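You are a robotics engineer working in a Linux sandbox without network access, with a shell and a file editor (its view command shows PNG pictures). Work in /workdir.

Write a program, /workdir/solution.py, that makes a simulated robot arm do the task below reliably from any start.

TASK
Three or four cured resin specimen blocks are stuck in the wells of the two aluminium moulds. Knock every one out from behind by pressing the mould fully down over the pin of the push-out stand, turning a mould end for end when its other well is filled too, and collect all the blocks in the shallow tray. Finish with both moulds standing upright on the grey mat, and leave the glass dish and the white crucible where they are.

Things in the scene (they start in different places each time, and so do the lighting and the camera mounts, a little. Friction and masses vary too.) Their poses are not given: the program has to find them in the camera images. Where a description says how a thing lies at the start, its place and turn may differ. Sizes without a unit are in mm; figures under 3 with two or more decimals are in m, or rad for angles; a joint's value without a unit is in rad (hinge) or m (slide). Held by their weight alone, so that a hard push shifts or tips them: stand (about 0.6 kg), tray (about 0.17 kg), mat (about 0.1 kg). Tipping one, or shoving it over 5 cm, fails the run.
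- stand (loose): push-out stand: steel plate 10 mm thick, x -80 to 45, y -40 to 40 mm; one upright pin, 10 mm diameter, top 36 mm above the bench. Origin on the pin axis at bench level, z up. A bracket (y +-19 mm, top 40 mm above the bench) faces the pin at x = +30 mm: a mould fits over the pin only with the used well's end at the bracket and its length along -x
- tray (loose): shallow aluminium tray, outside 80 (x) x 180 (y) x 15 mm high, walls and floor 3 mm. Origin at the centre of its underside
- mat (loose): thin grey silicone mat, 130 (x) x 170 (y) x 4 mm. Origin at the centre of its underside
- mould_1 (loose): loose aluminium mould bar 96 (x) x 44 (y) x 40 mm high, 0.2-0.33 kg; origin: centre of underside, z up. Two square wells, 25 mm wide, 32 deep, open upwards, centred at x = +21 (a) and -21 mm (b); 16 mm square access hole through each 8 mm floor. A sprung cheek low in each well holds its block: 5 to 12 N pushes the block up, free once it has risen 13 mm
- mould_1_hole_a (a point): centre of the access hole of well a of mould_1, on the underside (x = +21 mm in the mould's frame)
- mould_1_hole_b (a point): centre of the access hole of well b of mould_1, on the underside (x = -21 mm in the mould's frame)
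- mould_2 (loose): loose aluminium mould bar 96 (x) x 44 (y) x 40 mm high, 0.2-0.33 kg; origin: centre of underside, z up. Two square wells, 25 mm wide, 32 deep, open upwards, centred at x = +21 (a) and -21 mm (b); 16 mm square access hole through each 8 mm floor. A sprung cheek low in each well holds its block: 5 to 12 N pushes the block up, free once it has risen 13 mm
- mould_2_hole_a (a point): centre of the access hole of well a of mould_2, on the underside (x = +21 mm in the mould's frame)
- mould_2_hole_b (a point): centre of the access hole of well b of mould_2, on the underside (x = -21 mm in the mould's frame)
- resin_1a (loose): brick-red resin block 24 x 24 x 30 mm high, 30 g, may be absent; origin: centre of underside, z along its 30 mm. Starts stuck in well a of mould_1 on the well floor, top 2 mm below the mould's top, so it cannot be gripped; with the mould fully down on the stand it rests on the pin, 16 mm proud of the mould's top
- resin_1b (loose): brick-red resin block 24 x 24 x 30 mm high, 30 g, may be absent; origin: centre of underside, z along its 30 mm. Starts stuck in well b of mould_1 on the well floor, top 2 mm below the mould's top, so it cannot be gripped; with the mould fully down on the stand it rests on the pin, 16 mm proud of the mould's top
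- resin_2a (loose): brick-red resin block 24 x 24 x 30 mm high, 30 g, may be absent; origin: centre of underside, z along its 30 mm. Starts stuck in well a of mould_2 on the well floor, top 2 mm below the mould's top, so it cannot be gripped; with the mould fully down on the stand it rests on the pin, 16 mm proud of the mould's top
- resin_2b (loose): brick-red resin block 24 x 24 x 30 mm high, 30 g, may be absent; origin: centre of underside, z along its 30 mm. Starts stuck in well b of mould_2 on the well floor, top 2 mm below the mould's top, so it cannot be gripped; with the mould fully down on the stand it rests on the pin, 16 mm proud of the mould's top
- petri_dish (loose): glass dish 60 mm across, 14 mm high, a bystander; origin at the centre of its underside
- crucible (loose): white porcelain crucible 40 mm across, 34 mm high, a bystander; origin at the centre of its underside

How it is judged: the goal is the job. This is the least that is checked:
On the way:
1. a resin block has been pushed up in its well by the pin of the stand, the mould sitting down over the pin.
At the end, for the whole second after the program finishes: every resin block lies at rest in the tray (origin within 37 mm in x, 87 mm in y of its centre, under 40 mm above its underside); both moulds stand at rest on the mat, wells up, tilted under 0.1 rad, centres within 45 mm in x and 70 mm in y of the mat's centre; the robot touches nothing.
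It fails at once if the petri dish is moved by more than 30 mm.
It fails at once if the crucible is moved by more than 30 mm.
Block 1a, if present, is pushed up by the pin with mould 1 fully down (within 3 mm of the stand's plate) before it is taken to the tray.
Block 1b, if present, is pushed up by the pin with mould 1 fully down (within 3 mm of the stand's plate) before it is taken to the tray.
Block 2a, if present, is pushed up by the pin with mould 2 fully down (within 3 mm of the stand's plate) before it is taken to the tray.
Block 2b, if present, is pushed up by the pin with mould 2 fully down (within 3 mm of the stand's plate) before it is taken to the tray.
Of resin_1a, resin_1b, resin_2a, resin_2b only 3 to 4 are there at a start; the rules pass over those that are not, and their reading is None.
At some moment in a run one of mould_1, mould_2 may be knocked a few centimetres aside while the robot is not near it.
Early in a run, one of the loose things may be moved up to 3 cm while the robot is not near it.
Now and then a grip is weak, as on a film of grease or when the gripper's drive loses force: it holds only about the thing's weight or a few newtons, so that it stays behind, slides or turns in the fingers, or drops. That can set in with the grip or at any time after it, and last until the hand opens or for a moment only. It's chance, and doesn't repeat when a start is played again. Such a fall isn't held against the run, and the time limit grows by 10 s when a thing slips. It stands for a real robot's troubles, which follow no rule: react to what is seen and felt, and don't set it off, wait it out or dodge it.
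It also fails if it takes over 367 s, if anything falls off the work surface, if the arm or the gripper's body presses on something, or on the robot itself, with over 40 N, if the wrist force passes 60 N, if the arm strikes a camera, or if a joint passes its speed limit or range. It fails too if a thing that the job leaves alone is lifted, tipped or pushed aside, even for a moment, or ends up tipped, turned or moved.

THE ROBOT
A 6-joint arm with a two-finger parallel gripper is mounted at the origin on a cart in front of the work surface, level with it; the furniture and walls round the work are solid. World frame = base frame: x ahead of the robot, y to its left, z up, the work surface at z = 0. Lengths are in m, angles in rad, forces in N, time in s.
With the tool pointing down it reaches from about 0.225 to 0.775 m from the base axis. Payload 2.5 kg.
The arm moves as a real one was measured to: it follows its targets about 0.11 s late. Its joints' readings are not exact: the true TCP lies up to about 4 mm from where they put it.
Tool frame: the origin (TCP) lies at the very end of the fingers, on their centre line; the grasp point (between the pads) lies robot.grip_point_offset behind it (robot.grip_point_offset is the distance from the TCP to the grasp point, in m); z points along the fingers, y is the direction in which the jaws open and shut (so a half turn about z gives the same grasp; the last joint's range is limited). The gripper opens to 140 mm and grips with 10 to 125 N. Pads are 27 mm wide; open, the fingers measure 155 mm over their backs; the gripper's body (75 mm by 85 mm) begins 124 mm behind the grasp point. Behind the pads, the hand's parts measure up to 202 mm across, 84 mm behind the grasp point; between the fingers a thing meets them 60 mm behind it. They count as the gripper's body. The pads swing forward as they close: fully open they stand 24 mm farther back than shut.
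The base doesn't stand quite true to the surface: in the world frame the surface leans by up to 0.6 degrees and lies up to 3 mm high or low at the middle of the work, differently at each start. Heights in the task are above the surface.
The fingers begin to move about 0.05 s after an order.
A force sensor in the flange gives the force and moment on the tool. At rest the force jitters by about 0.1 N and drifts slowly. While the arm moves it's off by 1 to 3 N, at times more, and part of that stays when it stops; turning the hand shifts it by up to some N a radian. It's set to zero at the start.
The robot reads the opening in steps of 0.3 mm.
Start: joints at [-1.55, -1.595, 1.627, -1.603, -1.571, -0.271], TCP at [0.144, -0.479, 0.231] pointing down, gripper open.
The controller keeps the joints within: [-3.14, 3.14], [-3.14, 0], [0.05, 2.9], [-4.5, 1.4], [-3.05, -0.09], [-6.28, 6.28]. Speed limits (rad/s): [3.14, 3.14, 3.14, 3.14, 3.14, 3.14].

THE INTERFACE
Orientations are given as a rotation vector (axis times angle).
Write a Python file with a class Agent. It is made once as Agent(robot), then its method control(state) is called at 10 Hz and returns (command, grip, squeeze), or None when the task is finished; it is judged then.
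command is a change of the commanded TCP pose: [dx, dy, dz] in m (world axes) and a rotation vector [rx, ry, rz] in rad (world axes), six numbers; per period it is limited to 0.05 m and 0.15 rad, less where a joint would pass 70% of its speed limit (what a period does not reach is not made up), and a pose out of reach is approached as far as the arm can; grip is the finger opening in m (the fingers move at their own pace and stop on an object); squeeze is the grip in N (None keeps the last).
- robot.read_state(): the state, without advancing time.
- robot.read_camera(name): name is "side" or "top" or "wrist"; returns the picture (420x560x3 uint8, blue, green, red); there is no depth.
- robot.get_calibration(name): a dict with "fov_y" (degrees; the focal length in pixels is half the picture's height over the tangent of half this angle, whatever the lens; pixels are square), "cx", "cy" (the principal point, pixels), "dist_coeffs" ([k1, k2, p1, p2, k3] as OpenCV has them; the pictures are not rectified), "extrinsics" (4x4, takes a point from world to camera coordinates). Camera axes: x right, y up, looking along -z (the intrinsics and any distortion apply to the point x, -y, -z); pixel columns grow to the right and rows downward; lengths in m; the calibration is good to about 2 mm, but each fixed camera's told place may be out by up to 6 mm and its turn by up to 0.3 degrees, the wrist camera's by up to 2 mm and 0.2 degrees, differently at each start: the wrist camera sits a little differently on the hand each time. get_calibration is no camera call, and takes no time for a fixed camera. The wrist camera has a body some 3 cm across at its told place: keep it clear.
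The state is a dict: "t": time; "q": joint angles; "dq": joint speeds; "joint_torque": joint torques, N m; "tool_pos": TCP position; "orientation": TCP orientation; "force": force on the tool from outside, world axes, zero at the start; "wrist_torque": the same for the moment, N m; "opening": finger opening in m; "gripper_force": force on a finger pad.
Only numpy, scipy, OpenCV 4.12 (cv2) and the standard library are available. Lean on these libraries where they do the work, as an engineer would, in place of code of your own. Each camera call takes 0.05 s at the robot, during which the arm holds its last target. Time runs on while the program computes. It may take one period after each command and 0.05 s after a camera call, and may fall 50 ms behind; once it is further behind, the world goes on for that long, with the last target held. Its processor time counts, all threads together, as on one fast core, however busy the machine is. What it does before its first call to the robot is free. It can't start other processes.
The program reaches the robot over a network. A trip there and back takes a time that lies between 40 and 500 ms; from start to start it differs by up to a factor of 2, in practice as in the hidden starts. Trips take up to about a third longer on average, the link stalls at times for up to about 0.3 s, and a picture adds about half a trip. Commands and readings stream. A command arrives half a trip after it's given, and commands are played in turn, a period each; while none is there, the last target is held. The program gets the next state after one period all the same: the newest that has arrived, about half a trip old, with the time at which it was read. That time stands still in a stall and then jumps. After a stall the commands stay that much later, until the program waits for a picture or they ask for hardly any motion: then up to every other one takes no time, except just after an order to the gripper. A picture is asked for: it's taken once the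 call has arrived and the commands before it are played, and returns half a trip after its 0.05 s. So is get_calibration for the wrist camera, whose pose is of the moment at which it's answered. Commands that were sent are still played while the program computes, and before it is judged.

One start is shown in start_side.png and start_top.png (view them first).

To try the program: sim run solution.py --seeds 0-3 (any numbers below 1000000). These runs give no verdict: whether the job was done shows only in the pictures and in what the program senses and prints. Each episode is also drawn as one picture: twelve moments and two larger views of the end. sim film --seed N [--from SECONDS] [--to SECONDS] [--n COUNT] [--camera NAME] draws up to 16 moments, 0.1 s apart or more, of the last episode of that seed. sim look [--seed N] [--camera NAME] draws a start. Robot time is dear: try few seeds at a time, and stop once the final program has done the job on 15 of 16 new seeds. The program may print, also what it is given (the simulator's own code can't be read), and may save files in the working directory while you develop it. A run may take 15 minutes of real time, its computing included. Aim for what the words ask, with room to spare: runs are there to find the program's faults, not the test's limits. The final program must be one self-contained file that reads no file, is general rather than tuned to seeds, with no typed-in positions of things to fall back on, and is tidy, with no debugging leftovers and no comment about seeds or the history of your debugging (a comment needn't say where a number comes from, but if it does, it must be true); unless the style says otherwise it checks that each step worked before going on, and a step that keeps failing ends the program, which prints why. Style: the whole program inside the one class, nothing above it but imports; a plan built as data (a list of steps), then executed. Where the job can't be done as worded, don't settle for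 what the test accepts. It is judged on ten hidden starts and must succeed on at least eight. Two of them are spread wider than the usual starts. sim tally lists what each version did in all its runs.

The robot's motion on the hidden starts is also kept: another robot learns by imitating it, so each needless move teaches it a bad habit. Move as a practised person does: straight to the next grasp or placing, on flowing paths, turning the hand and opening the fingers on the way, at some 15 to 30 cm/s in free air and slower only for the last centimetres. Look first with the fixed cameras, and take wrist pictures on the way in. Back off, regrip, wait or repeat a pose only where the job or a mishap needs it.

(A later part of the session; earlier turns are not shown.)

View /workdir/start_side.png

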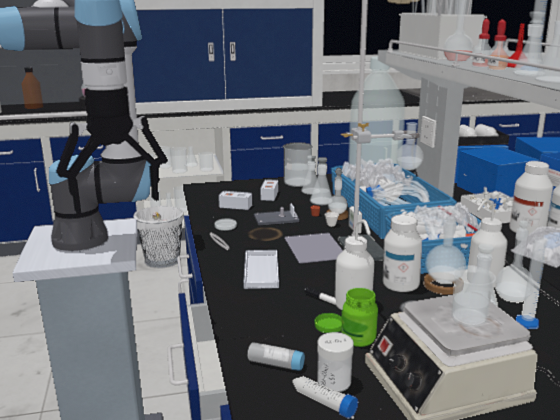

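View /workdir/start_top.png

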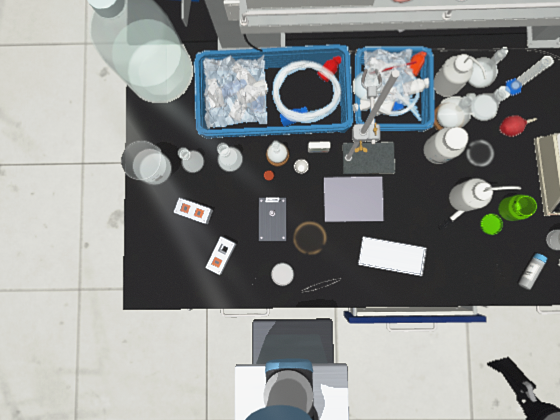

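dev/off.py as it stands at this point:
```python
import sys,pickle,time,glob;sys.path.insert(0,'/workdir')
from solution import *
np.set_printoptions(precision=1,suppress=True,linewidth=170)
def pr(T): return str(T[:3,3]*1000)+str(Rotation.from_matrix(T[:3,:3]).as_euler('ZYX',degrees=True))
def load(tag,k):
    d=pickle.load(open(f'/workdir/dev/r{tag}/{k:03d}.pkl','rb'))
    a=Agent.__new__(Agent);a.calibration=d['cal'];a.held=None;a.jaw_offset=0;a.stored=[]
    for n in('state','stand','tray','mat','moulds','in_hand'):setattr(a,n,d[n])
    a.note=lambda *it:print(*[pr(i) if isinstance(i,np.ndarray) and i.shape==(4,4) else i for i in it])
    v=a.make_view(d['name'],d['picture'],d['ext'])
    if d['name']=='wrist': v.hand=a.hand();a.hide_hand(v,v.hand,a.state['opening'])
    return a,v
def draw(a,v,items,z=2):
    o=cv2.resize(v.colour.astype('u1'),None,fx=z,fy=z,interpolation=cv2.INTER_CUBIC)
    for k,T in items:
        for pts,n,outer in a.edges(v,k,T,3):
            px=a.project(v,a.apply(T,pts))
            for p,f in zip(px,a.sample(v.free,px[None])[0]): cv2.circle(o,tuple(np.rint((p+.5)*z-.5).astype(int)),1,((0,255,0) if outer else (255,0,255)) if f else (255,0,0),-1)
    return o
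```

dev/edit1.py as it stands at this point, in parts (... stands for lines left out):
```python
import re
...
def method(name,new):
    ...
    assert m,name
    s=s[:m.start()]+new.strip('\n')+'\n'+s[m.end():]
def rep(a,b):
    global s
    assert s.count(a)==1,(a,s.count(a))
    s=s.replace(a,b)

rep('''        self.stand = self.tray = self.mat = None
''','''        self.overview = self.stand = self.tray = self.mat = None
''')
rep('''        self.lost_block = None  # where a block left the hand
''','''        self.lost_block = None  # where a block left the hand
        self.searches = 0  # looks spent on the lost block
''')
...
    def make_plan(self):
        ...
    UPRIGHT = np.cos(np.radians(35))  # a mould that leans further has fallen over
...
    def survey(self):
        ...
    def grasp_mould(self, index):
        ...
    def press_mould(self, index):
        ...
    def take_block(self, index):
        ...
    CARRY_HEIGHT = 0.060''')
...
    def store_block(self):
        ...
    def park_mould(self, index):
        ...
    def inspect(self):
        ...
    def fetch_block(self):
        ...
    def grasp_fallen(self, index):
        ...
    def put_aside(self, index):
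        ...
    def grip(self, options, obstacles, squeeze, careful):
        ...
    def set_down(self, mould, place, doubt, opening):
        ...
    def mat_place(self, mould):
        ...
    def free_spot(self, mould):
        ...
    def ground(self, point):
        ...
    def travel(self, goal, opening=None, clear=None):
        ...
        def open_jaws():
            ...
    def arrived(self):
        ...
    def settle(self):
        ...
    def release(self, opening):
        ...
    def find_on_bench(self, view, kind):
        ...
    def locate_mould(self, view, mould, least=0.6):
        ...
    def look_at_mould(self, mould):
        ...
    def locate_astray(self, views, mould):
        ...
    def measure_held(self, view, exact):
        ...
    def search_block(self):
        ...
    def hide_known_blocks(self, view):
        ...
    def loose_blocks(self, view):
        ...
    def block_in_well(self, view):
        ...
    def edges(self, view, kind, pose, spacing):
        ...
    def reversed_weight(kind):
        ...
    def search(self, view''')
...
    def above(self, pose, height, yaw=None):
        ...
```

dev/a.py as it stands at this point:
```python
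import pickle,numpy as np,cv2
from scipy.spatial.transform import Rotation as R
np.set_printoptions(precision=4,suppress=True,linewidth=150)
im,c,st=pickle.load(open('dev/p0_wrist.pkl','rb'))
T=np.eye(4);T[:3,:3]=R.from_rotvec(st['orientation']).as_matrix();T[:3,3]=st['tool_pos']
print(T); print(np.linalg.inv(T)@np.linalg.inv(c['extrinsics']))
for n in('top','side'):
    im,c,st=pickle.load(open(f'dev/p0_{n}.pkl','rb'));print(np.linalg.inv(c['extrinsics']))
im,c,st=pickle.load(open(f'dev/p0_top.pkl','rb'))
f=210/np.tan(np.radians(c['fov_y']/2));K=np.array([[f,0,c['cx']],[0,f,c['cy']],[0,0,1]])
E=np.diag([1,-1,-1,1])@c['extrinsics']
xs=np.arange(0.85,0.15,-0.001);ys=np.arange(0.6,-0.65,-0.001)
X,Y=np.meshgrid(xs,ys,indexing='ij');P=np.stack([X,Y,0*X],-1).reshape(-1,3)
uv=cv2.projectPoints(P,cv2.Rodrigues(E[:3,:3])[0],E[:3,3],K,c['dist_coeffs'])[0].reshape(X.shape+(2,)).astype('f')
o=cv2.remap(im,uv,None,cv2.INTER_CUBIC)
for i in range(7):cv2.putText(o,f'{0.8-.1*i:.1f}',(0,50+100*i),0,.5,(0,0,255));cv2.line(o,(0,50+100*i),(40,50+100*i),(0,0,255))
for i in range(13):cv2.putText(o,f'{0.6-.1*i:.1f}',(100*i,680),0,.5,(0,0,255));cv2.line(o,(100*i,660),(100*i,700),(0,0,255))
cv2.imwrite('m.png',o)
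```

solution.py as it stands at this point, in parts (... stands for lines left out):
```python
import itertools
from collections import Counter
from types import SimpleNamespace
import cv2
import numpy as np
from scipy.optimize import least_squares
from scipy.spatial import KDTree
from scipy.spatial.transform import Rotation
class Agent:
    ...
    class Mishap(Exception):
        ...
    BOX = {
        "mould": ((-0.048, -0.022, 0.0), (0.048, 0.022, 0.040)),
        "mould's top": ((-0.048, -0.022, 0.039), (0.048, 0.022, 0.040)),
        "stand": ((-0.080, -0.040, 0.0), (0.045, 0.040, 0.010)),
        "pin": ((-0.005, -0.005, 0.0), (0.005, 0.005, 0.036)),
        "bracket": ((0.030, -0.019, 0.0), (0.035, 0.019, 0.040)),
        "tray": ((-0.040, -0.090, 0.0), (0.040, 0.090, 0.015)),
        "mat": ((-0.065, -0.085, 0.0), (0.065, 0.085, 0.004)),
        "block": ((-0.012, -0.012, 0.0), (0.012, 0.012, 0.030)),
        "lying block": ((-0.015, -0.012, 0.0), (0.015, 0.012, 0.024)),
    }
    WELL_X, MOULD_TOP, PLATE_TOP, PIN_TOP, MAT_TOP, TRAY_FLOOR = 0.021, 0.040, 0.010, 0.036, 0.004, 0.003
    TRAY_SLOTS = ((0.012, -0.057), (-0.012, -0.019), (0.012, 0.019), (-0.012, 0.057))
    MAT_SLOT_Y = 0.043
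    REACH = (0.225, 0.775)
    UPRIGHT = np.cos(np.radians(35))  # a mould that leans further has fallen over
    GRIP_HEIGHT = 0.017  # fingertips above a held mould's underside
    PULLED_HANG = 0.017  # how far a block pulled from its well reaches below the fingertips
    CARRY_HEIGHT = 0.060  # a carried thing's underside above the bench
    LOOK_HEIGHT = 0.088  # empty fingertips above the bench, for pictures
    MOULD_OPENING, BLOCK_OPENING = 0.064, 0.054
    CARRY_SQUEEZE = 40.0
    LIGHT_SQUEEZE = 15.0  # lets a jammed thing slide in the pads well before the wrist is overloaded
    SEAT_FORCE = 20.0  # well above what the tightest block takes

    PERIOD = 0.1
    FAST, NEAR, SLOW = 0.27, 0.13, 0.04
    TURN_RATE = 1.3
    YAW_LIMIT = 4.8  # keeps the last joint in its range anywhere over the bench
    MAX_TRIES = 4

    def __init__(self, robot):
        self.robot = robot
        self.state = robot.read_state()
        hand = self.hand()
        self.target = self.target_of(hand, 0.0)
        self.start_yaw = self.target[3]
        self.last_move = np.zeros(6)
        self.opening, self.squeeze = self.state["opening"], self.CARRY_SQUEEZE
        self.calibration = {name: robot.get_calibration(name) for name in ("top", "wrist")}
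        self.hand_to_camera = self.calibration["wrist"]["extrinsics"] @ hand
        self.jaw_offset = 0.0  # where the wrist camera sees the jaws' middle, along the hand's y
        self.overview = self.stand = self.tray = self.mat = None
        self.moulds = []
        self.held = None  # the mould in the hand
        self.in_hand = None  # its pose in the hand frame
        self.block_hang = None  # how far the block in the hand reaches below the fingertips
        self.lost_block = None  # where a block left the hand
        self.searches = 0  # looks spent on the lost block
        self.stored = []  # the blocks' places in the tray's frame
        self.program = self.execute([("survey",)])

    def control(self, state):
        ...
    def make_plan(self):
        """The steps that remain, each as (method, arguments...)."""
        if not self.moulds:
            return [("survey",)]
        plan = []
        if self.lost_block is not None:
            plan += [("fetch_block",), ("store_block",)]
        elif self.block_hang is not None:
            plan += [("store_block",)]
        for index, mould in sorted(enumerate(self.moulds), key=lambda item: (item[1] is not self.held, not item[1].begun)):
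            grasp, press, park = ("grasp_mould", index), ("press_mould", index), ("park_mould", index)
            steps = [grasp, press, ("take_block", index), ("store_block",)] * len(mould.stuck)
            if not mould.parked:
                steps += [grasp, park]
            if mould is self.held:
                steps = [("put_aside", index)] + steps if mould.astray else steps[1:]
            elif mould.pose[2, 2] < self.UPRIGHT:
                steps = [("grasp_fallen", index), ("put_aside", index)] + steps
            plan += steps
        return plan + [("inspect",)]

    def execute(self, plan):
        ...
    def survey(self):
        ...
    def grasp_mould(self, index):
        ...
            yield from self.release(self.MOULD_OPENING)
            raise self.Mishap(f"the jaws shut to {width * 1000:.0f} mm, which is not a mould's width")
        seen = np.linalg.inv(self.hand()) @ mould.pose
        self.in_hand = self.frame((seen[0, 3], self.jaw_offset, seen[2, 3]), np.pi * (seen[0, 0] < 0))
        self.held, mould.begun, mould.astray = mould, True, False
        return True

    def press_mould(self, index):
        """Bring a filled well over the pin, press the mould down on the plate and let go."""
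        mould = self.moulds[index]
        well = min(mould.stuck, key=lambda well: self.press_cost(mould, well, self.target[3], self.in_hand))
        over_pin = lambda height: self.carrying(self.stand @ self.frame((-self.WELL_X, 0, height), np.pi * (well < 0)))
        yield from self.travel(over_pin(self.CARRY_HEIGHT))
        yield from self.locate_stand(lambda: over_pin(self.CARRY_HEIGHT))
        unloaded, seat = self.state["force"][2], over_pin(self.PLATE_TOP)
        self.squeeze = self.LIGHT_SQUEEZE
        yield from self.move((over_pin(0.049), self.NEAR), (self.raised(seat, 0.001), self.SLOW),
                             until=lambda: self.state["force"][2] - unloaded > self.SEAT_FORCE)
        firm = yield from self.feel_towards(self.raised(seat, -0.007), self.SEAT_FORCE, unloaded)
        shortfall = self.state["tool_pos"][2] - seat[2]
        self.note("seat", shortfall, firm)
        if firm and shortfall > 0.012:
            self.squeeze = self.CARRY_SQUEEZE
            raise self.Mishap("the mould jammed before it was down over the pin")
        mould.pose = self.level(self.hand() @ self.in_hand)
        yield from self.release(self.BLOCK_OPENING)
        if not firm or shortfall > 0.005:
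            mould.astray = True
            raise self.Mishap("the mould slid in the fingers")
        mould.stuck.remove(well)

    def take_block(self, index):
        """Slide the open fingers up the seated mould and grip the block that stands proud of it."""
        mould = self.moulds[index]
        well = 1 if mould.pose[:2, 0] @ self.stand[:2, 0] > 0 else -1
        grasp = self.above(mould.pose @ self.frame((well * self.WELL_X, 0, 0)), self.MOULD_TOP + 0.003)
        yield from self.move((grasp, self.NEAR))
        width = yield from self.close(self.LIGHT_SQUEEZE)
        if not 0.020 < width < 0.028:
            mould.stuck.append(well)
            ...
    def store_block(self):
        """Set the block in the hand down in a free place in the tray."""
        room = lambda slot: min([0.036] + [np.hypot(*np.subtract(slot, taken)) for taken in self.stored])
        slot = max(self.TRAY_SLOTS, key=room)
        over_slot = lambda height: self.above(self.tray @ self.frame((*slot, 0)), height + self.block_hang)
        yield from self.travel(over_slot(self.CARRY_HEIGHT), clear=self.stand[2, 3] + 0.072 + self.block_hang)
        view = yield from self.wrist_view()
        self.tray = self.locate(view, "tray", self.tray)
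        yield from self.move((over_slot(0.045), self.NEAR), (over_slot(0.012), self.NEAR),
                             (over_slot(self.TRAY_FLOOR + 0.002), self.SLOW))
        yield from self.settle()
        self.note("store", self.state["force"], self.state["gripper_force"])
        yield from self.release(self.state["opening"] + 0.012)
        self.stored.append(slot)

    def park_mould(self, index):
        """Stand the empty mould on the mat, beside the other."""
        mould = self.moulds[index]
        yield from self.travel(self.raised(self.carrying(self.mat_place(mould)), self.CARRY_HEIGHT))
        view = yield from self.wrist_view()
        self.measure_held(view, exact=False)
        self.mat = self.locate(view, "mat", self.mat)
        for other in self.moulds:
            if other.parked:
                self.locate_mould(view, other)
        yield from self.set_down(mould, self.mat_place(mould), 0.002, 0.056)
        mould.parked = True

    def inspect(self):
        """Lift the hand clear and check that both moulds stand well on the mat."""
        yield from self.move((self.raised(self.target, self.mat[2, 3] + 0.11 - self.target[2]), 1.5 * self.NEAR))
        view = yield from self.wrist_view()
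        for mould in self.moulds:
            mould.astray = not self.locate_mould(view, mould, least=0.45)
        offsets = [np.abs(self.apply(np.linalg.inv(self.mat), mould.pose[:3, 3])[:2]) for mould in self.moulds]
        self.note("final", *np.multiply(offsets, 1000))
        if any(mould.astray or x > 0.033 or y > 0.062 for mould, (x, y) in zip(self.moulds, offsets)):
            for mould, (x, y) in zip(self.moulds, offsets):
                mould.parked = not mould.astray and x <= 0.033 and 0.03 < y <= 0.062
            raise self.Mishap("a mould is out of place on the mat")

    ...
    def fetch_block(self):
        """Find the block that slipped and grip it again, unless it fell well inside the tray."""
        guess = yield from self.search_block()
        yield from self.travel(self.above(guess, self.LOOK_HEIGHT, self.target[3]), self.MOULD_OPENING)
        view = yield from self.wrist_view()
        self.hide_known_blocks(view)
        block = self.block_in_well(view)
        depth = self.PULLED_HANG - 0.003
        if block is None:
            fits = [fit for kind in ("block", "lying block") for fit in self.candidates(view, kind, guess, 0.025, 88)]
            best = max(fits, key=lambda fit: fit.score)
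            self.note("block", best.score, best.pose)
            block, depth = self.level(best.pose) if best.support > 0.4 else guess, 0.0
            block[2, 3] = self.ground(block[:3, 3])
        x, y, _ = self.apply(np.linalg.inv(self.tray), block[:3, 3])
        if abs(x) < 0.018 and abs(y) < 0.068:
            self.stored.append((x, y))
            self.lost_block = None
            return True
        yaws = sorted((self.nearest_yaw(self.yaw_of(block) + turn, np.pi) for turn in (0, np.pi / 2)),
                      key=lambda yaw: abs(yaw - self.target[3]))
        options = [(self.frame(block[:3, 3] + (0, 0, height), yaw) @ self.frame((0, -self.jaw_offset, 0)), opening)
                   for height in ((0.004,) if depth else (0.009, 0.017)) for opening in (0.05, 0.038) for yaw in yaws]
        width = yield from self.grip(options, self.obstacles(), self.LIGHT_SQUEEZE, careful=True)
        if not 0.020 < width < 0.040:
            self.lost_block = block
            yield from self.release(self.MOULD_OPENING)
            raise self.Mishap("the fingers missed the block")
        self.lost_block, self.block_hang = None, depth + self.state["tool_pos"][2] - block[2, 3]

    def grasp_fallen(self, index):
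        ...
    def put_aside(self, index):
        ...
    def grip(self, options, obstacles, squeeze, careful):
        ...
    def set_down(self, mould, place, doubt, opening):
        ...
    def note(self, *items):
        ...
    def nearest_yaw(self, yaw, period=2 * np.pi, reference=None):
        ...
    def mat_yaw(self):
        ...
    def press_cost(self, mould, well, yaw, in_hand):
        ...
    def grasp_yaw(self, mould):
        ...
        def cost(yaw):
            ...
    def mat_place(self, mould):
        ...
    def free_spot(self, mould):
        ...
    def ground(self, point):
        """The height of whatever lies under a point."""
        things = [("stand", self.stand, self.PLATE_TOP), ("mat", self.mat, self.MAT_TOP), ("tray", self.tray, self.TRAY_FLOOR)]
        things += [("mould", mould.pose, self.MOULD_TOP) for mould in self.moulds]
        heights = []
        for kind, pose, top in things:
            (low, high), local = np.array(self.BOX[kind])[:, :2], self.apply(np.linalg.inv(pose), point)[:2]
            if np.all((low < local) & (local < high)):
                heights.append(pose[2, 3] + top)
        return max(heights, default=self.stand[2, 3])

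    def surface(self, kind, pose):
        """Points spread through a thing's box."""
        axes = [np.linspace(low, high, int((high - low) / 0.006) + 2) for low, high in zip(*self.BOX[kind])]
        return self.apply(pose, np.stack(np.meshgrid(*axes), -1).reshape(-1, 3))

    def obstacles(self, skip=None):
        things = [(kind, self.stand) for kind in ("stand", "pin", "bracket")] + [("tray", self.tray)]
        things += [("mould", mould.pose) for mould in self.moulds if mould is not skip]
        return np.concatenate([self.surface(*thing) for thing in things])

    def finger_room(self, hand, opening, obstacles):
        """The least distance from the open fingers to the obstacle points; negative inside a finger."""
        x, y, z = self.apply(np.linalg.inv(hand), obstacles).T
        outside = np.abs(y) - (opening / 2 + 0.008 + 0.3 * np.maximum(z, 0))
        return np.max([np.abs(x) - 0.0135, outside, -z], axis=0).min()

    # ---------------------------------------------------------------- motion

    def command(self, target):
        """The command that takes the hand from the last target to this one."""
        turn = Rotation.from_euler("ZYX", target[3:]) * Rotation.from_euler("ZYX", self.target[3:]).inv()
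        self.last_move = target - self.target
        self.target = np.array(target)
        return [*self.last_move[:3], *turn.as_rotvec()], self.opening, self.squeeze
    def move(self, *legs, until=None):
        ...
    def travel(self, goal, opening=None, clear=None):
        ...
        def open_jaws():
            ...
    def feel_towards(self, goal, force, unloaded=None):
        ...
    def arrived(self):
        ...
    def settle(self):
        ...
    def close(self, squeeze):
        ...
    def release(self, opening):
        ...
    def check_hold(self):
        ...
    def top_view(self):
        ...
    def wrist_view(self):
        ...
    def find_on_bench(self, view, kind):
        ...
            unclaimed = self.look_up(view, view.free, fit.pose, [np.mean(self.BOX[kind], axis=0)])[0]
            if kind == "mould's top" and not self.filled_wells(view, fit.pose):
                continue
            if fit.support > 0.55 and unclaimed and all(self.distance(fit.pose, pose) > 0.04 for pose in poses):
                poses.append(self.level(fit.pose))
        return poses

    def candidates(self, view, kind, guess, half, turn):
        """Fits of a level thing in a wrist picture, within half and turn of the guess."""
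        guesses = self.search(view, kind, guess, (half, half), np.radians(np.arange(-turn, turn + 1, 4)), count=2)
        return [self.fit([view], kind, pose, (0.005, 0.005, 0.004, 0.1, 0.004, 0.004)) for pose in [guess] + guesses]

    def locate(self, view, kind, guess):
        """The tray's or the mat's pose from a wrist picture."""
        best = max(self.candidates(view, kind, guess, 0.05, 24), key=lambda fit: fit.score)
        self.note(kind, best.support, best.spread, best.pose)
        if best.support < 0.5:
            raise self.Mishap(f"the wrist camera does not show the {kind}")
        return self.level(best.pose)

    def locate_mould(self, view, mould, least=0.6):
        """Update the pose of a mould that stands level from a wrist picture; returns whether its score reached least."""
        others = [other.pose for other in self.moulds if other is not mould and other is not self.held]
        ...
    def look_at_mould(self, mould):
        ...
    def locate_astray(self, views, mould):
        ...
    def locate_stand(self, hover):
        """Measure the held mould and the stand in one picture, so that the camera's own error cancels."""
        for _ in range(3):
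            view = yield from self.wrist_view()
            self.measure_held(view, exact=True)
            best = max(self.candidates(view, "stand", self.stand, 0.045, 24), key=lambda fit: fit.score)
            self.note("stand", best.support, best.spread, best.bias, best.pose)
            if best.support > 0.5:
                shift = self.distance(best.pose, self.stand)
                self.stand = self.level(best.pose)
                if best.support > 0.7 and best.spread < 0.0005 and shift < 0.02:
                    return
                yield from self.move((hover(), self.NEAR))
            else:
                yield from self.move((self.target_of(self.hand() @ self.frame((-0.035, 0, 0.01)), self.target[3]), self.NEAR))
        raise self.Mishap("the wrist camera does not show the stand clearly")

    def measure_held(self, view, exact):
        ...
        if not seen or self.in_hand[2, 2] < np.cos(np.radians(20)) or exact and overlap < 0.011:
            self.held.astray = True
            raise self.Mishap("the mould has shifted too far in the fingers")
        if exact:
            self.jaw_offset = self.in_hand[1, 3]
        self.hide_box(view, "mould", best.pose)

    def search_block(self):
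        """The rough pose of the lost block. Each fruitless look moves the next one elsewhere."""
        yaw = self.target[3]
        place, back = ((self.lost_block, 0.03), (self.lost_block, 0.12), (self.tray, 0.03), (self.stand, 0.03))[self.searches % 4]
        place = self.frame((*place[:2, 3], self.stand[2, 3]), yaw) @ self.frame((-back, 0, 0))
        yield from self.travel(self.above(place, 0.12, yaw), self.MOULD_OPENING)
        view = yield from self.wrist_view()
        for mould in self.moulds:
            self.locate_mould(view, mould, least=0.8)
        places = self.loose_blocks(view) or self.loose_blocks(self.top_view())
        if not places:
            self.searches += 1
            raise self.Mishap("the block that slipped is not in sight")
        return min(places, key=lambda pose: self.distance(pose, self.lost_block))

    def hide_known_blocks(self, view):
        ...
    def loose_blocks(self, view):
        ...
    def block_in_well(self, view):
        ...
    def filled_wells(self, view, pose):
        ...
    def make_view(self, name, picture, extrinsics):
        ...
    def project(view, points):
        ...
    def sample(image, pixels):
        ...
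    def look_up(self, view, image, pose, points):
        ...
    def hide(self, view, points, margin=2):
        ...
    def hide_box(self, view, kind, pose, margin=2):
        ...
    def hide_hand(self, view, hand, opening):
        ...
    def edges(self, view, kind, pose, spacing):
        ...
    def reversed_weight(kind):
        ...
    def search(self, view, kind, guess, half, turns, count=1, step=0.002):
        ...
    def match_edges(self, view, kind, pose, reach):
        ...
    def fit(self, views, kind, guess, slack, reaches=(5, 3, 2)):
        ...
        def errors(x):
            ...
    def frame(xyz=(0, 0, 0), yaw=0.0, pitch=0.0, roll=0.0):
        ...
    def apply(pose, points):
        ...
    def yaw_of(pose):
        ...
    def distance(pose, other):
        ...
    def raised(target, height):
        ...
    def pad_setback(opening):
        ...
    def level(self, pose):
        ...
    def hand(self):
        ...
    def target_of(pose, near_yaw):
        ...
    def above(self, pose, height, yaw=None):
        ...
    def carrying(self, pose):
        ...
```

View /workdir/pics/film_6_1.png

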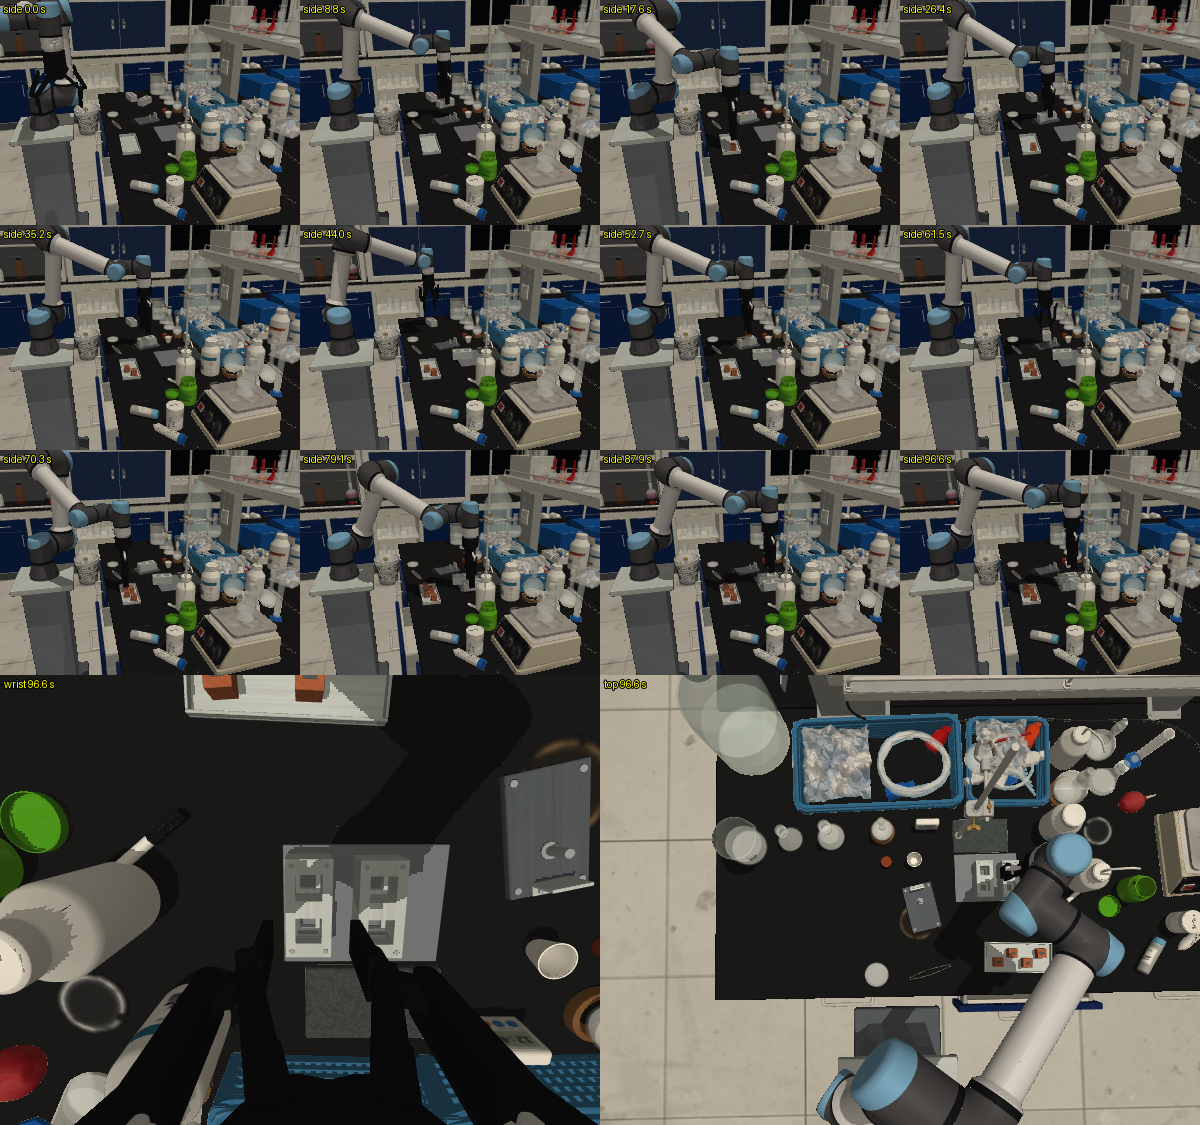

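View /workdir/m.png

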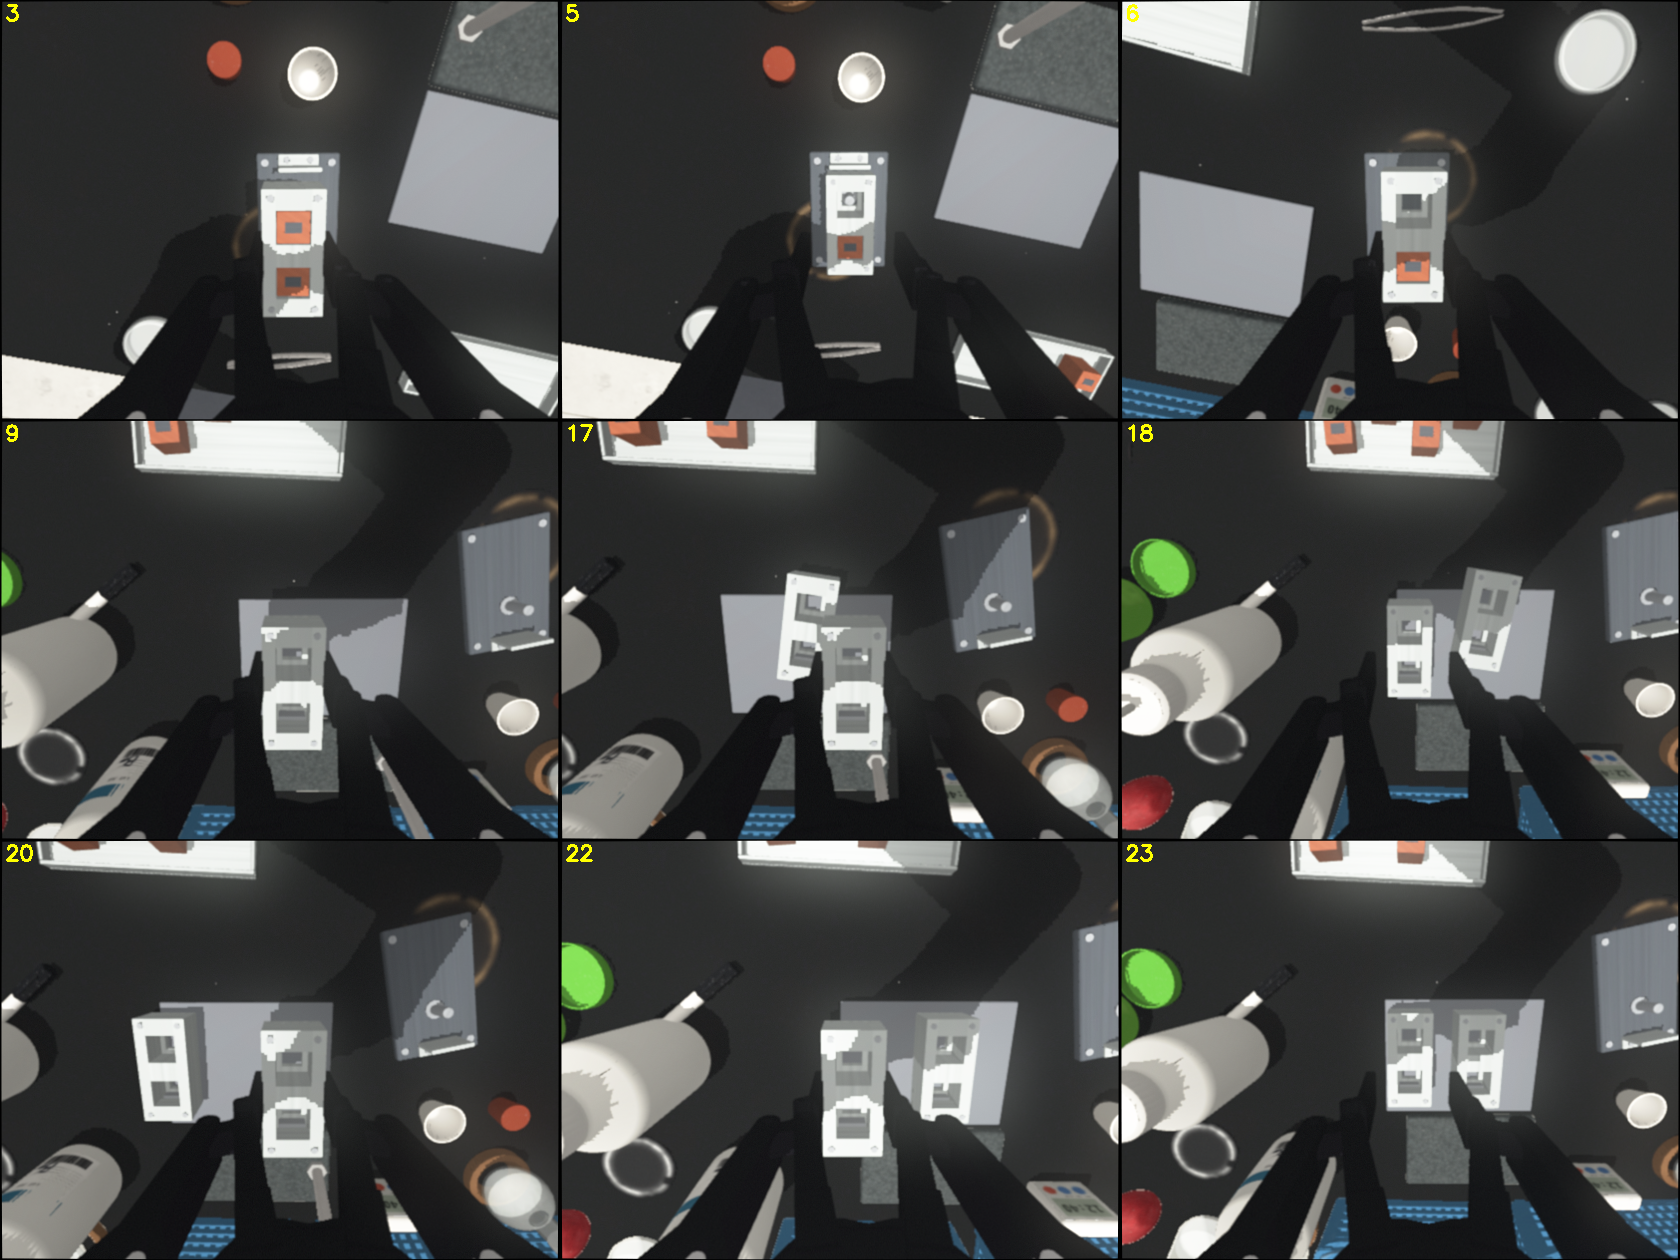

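```bash
cd /workdir; cat > dev/edit2.py <<'E'
exec(open('dev/edit1.py').read().split("rep('''        self.stand = self.tray")[0])
method('obstacles','''
    def obstacles(self, skip=None):
        """Points of the things that the fingers could meet, leaving out one mould and whatever is inside it."""
        things = [(kind, self.stand) for kind in ("stand", "pin", "bracket")] + [("tray", self.tray)]
        things += [("mould", mould.pose) for mould in self.moulds if mould is not skip]
        things += [("block", self.tray @ self.frame((*slot, self.TRAY_FLOOR))) for slot in self.stored]
        points = np.concatenate([self.surface(*thing) for thing in things])
        return points if skip is None else points[~self.covers("mould", skip.pose, points)]

    def covers(self, kind, pose, points):
        """Whether points lie over or under a thing."""
        (low, high), local = np.array(self.BOX[kind])[:, :2], self.apply(np.linalg.inv(pose), points)[..., :2]
        return np.all((low < local) & (local < high), axis=-1)
''')
a=s.index("        heights = []\n");b=s.index("        return max(heights, default")
s=s[:a]+s[b:]
rep("return max(heights, default=self.stand[2, 3])","return max((pose[2, 3] + top for kind, pose, top in things if self.covers(kind, pose, point)), default=self.stand[2, 3])")
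rep('''        self.mat = self.locate(view, "mat", self.mat)
        for other in self.moulds:
            if other.parked:
                self.locate_mould(view, other)
''','''        for other in self.moulds:
            if other.begun and other is not mould:
                self.locate_mould(view, other)
                self.hide_box(view, "mould", other.pose)
        self.mat = self.locate(view, "mat", self.mat)
''')
method('candidates','''
    def candidates(self, view, kind, guess, half, turn):
        """Fits of a level thing in a wrist picture: at the guess if that is plainly right, else also from a search
        within half (m) and turn (degrees) of it."""
        fit = lambda pose: self.fit([view], kind, pose, (0.005, 0.005, 0.004, 0.1, 0.004, 0.004))
        first = fit(guess)
        if first.support > 0.85 and first.spread < 0.0005 and first.score > 1.15 * (kind == "mould") and "block" not in kind:
            return [first]
        turns = np.radians(np.arange(-turn, turn + 1, 4))
        return [first] + [fit(pose) for pose in self.search(view, kind, guess, (half, half), turns, count=2)]
''')
method('press_mould','''
    def press_mould(self, index):
        """Bring a filled well over the pin, press the mould down on the plate and let go."""
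        mould = self.moulds[index]
        well = min(mould.stuck, key=lambda well: self.press_cost(mould, well, self.target[3], self.in_hand))
        over_pin = lambda height: self.carrying(self.stand @ self.frame((-self.WELL_X, 0, height), np.pi * (well < 0)))
        yield from self.travel(over_pin(self.CARRY_HEIGHT))
        view = yield from self.locate_stand(lambda: over_pin(self.CARRY_HEIGHT))
        self.check_parked(view)
        plate, doubt = (self.stand[2, 3] + self.PLATE_TOP + self.PLATE_SEEN_LOW, 0.002) if self.plate is None else (self.plate, 0.0)
        unloaded, seat = self.state["force"][2], over_pin(plate - self.stand[2, 3])
        self.squeeze = self.LIGHT_SQUEEZE
        yield from self.move((self.raised(seat, 0.038), self.NEAR), (self.raised(seat, doubt), self.SLOW),
                             until=lambda: self.state["force"][2] - unloaded > self.SEAT_FORCE)
        firm = yield from self.feel_towards(self.raised(seat, -0.006 - doubt), self.SEAT_FORCE, unloaded)
        shortfall = self.state["tool_pos"][2] - seat[2]
        self.note("seat", shortfall, firm)
        if firm and shortfall > 0.012:
            self.squeeze = self.CARRY_SQUEEZE
            raise self.Mishap("the mould jammed before it was down over the pin")
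        mould.pose = self.level(self.hand() @ self.in_hand)
        yield from self.release(self.BLOCK_OPENING)
        if not firm or abs(shortfall) > 0.003 + doubt:
            mould.astray, self.plate = True, None
            raise self.Mishap("the mould slid in the fingers")
        self.plate = mould.pose[2, 3]
        mould.stuck.remove(well)
''')
rep('''        self.moulds = []
''','''        self.plate = None  # the height at which a mould was last felt to sit on the stand
        self.moulds = []
''')
rep('''    PERIOD = 0.1''','''    PLATE_SEEN_LOW = 0.002  # the dark plate looks this much farther off than it feels

    PERIOD = 0.1''')
rep('''shift < 0.02:
                    return
''','''shift < 0.02:
                    return view
''')
rep('''        self.stored.append(slot)
''','''        self.stored.append(slot)
        return True
''')
rep('''    def search_block(self):''','''    def check_parked(self, view):
        """If this picture shows that a parked mould has been knocked aside, put its parking back on the list."""
        for mould in self.moulds:
            before = mould.pose
            if mould.parked and self.locate_mould(view, mould, least=1.0):
                mould.parked = self.distance(before, mould.pose) < 0.012 or self.well_placed(mould)

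    def well_placed(self, mould):
        """Whether a mould stands wholly on its own half of the mat."""
        x, y, _ = self.apply(np.linalg.inv(self.mat), self.surface("mould", mould.pose)).T
        (half_x, half_y, _), side = self.BOX["mat"][1], np.sign(y.mean())
        return np.abs(x).max() < half_x + 0.004 and 0.004 < (side * y).min() and (side * y).max() < half_y + 0.002

    def search_block(self):''')
a=s.index("        offsets = [np.abs(self.apply");b=s.index('            raise self.Mishap("a mould is out')
s=s[:a]+'''        offsets = np.abs(self.apply(np.linalg.inv(self.mat), [mould.pose[:3, 3] for mould in self.moulds]))[:, :2]
        self.note("final", *np.multiply(offsets, 1000))
        if any(mould.astray for mould in self.moulds) or np.any(offsets > (0.022, 0.062)):
            for mould in self.moulds:
                mould.parked = self.well_placed(mould) and not mould.astray
'''+s[b:]
open('solution.py','w').write(s)
E
python3 dev/edit2.py
cat > dev/t6.py <<'E'
from off import *
a,_=load('35499',1);V={};o=[]
for n in('top','side'):
    im,c,st=pickle.load(open(f'dev/p0_{n}.pkl','rb'));a.calibration[n]=c;v=V[n]=a.make_view(n,im,c['extrinsics'])
o=[cv2.resize(V['top'].colour[100:220,320:440],None,fx=7,fy=7,interpolation=cv2.INTER_CUBIC),cv2.resize(V['side'].colour[90:210,320:440],None,fx=7,fy=7,interpolation=cv2.INTER_CUBIC)]
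cv2.imwrite('m.png',np.hstack(o));pickle.dump(V,open('dev/V.pkl','wb'))
t=np.load('dev/r35499/trace.npy');np.set_printoptions(precision=1)
for lo,hi in((9.4,12.8),(24.6,27.5)):
  for r in t[(t[:,0]>lo)&(t[:,0]<hi)]:print(r[0].round(2),r[1:7]*1000,r[10]*1000,r[11:16])
E
python3 dev/t6.py
```

View /workdir/m.png

```text
9.57 [541.4 -65.5  76.5 541.8 -67.3  73.4] 42.375 [40.8  1.1  5.6 -2.7 15. ]
9.65 [541.4 -65.5  76.5 542.3 -70.6  66.1] 42.375 [40.8  1.1  5.8 -2.8 15. ]
9.78 [541.4 -65.5  76.5 542.6 -72.9  59.1] 42.375 [40.8  0.8  5.9 -2.5 15. ]
9.86 [541.5 -65.6  76.2 542.7 -73.3  54.5] 42.375 [40.8  0.8  6.  -2.3 15. ]
9.98 [541.6 -66.7  74.  542.7 -73.3  50.5] 42.375 [40.8  0.4  5.6 -3.3 15. ]
10.06 [542.  -68.3  70.7 542.7 -73.3  46.5] 42.375 [40.8  1.7  5.8 -1.7 15. ]
10.16 [542.2 -71.   64.1 542.7 -73.3  42.5] 42.375 [40.8  1.1  4.5 -1.9 15. ]
10.27 [542.3 -72.7  57.6 542.7 -73.3  38.5] 42.375 [40.8  1.6  4.5 -2.6 15. ]
10.37 [542.4 -73.2  53.1 542.7 -73.3  34.5] 42.375 [40.8  1.3  4.8 -2.4 15. ]
10.48 [542.5 -73.2  48.3 542.7 -73.3  30.5] 42.375 [40.8  1.8  5.4 -1.9 15. ]
10.54 [542.5 -73.2  46.  542.7 -73.3  26.7] 42.375 [40.8  0.8  5.2 -3.2 15. ]
10.67 [542.6 -73.3  41.2 542.7 -73.3  24.1] 42.375 [41.4 -1.1  5.3  4.2 15. ]
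10.77 [542.7 -73.4  37.4 542.7 -73.3  23.2] 42.375 [41.4 -1.2  4.6  3.7 15. ]
10.88 [542.7 -73.5  33.1 542.7 -73.3  23.2] 42.375 [41.4 -0.3  5.1  3.9 15. ]
10.96 [542.7 -73.4  29.8 542.7 -73.3  23.2] 42.375 [40.9  1.4  5.5 -1.8 15. ]
11.08 [542.4 -73.2  25.3 542.7 -73.3  23.1] 42.375 [41.1  0.7  5.9 -0.2 15. ]
11.15 [542.9 -73.4  24.7 542.7 -73.3  22.5] 42.375 [42.6 -1.3  6.7 15.7 15. ]
11.28 [543.5 -73.7  24.6 542.7 -73.3  24.1] 42.375 [43.  -2.7  6.3 21.3 15. ]
11.38 [543.5 -73.7  24.6 542.7 -73.3  24.1] 42.375 [43.  -2.6  6.4 21.4 15. ]
11.46 [543.5 -73.7  24.6 542.7 -73.3  24.1] 42.375 [43.  -3.1  6.6 22.  15. ]
11.56 [543.7 -73.8  24.5 542.9 -73.3  24.3] 42.375 [43.5 -4.2  6.7 27.3 15. ]
11.68 [543.6 -73.8  24.7 545.1 -72.8  27. ] 42.375 [42.   2.   3.9 10.2 15. ]
11.78 [542.8 -73.4  24.2 551.  -71.7  34.3] 53.900999999999996 [ 0.   1.3  5.3 -0.6 15. ]
11.86 [542.7 -73.3  24.1 558.2 -70.2  43.1] 53.900999999999996 [ 0.   1.1  4.9 -0.3 15. ]
11.98 [542.8 -73.2  24.2 562.5 -69.3  48.4] 53.900999999999996 [ 0.   1.1  4.5 -0.8 15. ]
12.08 [543.9 -73.   25.6 563.5 -69.1  49.6] 53.900999999999996 [ 0.   1.   4.8 -1.1 15. ]
12.18 [547.7 -72.3  30.3 563.6 -69.1  49.7] 53.900999999999996 [ 0.   0.2  5.3 -0.9 15. ]
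12.27 [553.5 -71.2  37.3 563.6 -69.1  49.7] 53.900999999999996 [ 0.   0.9  5.7 -0.7 15. ]
12.38 [560.2 -69.9  45.4 563.6 -69.1  49.7] 53.900999999999996 [ 0.   1.6  4.9 -0.3 15. ]
12.48 [562.7 -69.4  48.5 563.6 -69.1  49.7] 53.900999999999996 [ 0.   0.9  5.3  0.7 15. ]
12.53 [563.3 -69.2  49.3 563.6 -69.1  49.7] 53.900999999999996 [ 0.   0.7  5.3  0.7 15. ]
12.68 [563.6 -69.1  49.6 563.6 -69.1  49.7] 31.527 [ 0.   0.8  5.5  0.6 15. ]
12.77 [563.7 -69.2  49.8 563.6 -69.1  50. ] 23.052 [16.9  0.5  5.2  1.8 15. ]
24.77 [553.  -68.   71.3 554.5 -68.8  68.7] 42.035999999999994 [41.2 -5.3  1.4 -2.9 15. ]
24.88 [553.  -68.   71.3 556.3 -69.7  63.5] 42.035999999999994 [41.2 -5.5  1.6 -3.1 15. ]
24.98 [553.  -68.   71.3 557.1 -70.1  58.6] 42.035999999999994 [41.2 -5.4  1.6 -3.1 15. ]
25.07 [553.2 -68.1  71.  557.1 -70.1  54.5] 42.035999999999994 [41.2 -5.4  1.3 -2.5 15. ]
25.18 [554.3 -68.7  68.6 557.1 -70.1  50.5] 42.035999999999994 [41.2 -4.4  1.7 -1.2 15. ]
25.27 [555.6 -69.3  64.8 557.1 -70.1  46.5] 42.035999999999994 [41.2 -4.6  1.4 -1.9 15. ]
25.36 [556.5 -69.8  60.8 557.1 -70.1  42.5] 42.035999999999994 [41.2 -4.7  1.8 -3.2 15. ]
25.48 [556.9 -70.   55.4 557.1 -70.1  38.5] 42.035999999999994 [41.2 -4.9  1.1 -2.8 15. ]
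25.58 [556.9 -70.   51.7 557.1 -70.1  34.5] 42.035999999999994 [41.2 -5.   1.5 -2.2 15. ]
25.68 [556.9 -70.   47.7 557.1 -70.1  30.6] 42.035999999999994 [41.2 -4.3  1.2 -2.8 15. ]
25.78 [556.9 -70.   43.3 557.1 -70.1  27.4] 42.035999999999994 [41.3 -5.1  1.7 -0.9 15. ]
25.88 [557.1 -70.2  40.  557.1 -70.1  25.9] 42.035999999999994 [41.7 -6.6  1.7  4.4 15. ]
25.98 [557.2 -70.3  36.1 557.1 -70.1  25.7] 42.035999999999994 [41.7 -6.1  1.   3.5 15. ]
26.07 [557.2 -70.2  32.5 557.1 -70.1  25.7] 42.035999999999994 [41.8 -5.2  0.3  3.4 15. ]
26.18 [556.9 -70.   28.2 557.1 -70.1  25.7] 42.035999999999994 [41.2 -5.1  1.6 -3.  15. ]
26.28 [557.  -70.   26.5 557.1 -70.1  24.5] 42.035999999999994 [41.8 -4.4  2.3  3.9 15. ]
26.38 [557.2 -70.   26.2 557.1 -70.1  24. ] 42.035999999999994 [42.2 -6.   2.9  7.8 15. ]
26.43 [557.2 -70.   26.2 557.1 -70.1  24. ] 42.035999999999994 [42.2 -6.3  2.3  8.1 15. ]
26.57 [557.2 -70.1  26.1 557.1 -70.1  23.9] 42.035999999999994 [42.2 -6.3  2.9  8.6 15. ]
26.68 [557.5 -70.1  25.6 557.1 -70.1  25.1] 42.375 [43.  -7.6  3.4 17.4 15. ]
26.78 [557.8 -70.2  25.5 557.1 -70.1  25.1] 42.375 [43.6 -9.7  3.2 23.8 15. ]
26.8 [557.8 -70.2  25.5 557.1 -70.1  25.1] 42.375 [43.6 -9.5  2.8 23.6 15. ]
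26.98 [557.9 -70.2  25.5 557.2 -70.1  25.4] 42.375 [43.6 -9.3  3.2 23.1 15. ]
27.06 [557.8 -70.2  25.6 558.6 -69.8  28.7] 42.035999999999994 [42.5 -5.   2.5 11.8 15. ]
27.18 [557.2 -70.1  25.3 562.  -69.   37.1] 53.900999999999996 [ 0.  -5.1  0.6 -0.1 15. ]
27.28 [557.1 -70.1  25.1 565.6 -68.1  45.7] 53.900999999999996 [ 0.  -4.5  0.9 -0.2 15. ]
27.38 [557.2 -70.1  25.2 567.  -67.8  49.1] 53.900999999999996 [ 0.  -4.9  0.8 -0.3 15. ]
27.48 [557.6 -69.9  26.5 567.1 -67.8  49.5] 53.900999999999996 [ 0.  -5.1  0.7 -0.6 15. ]
[ WARN:0@0.263] global loadsave.cpp:1063 imwrite_ Unsupported depth image for selected encoder is fallbacked to CV_8U.
```

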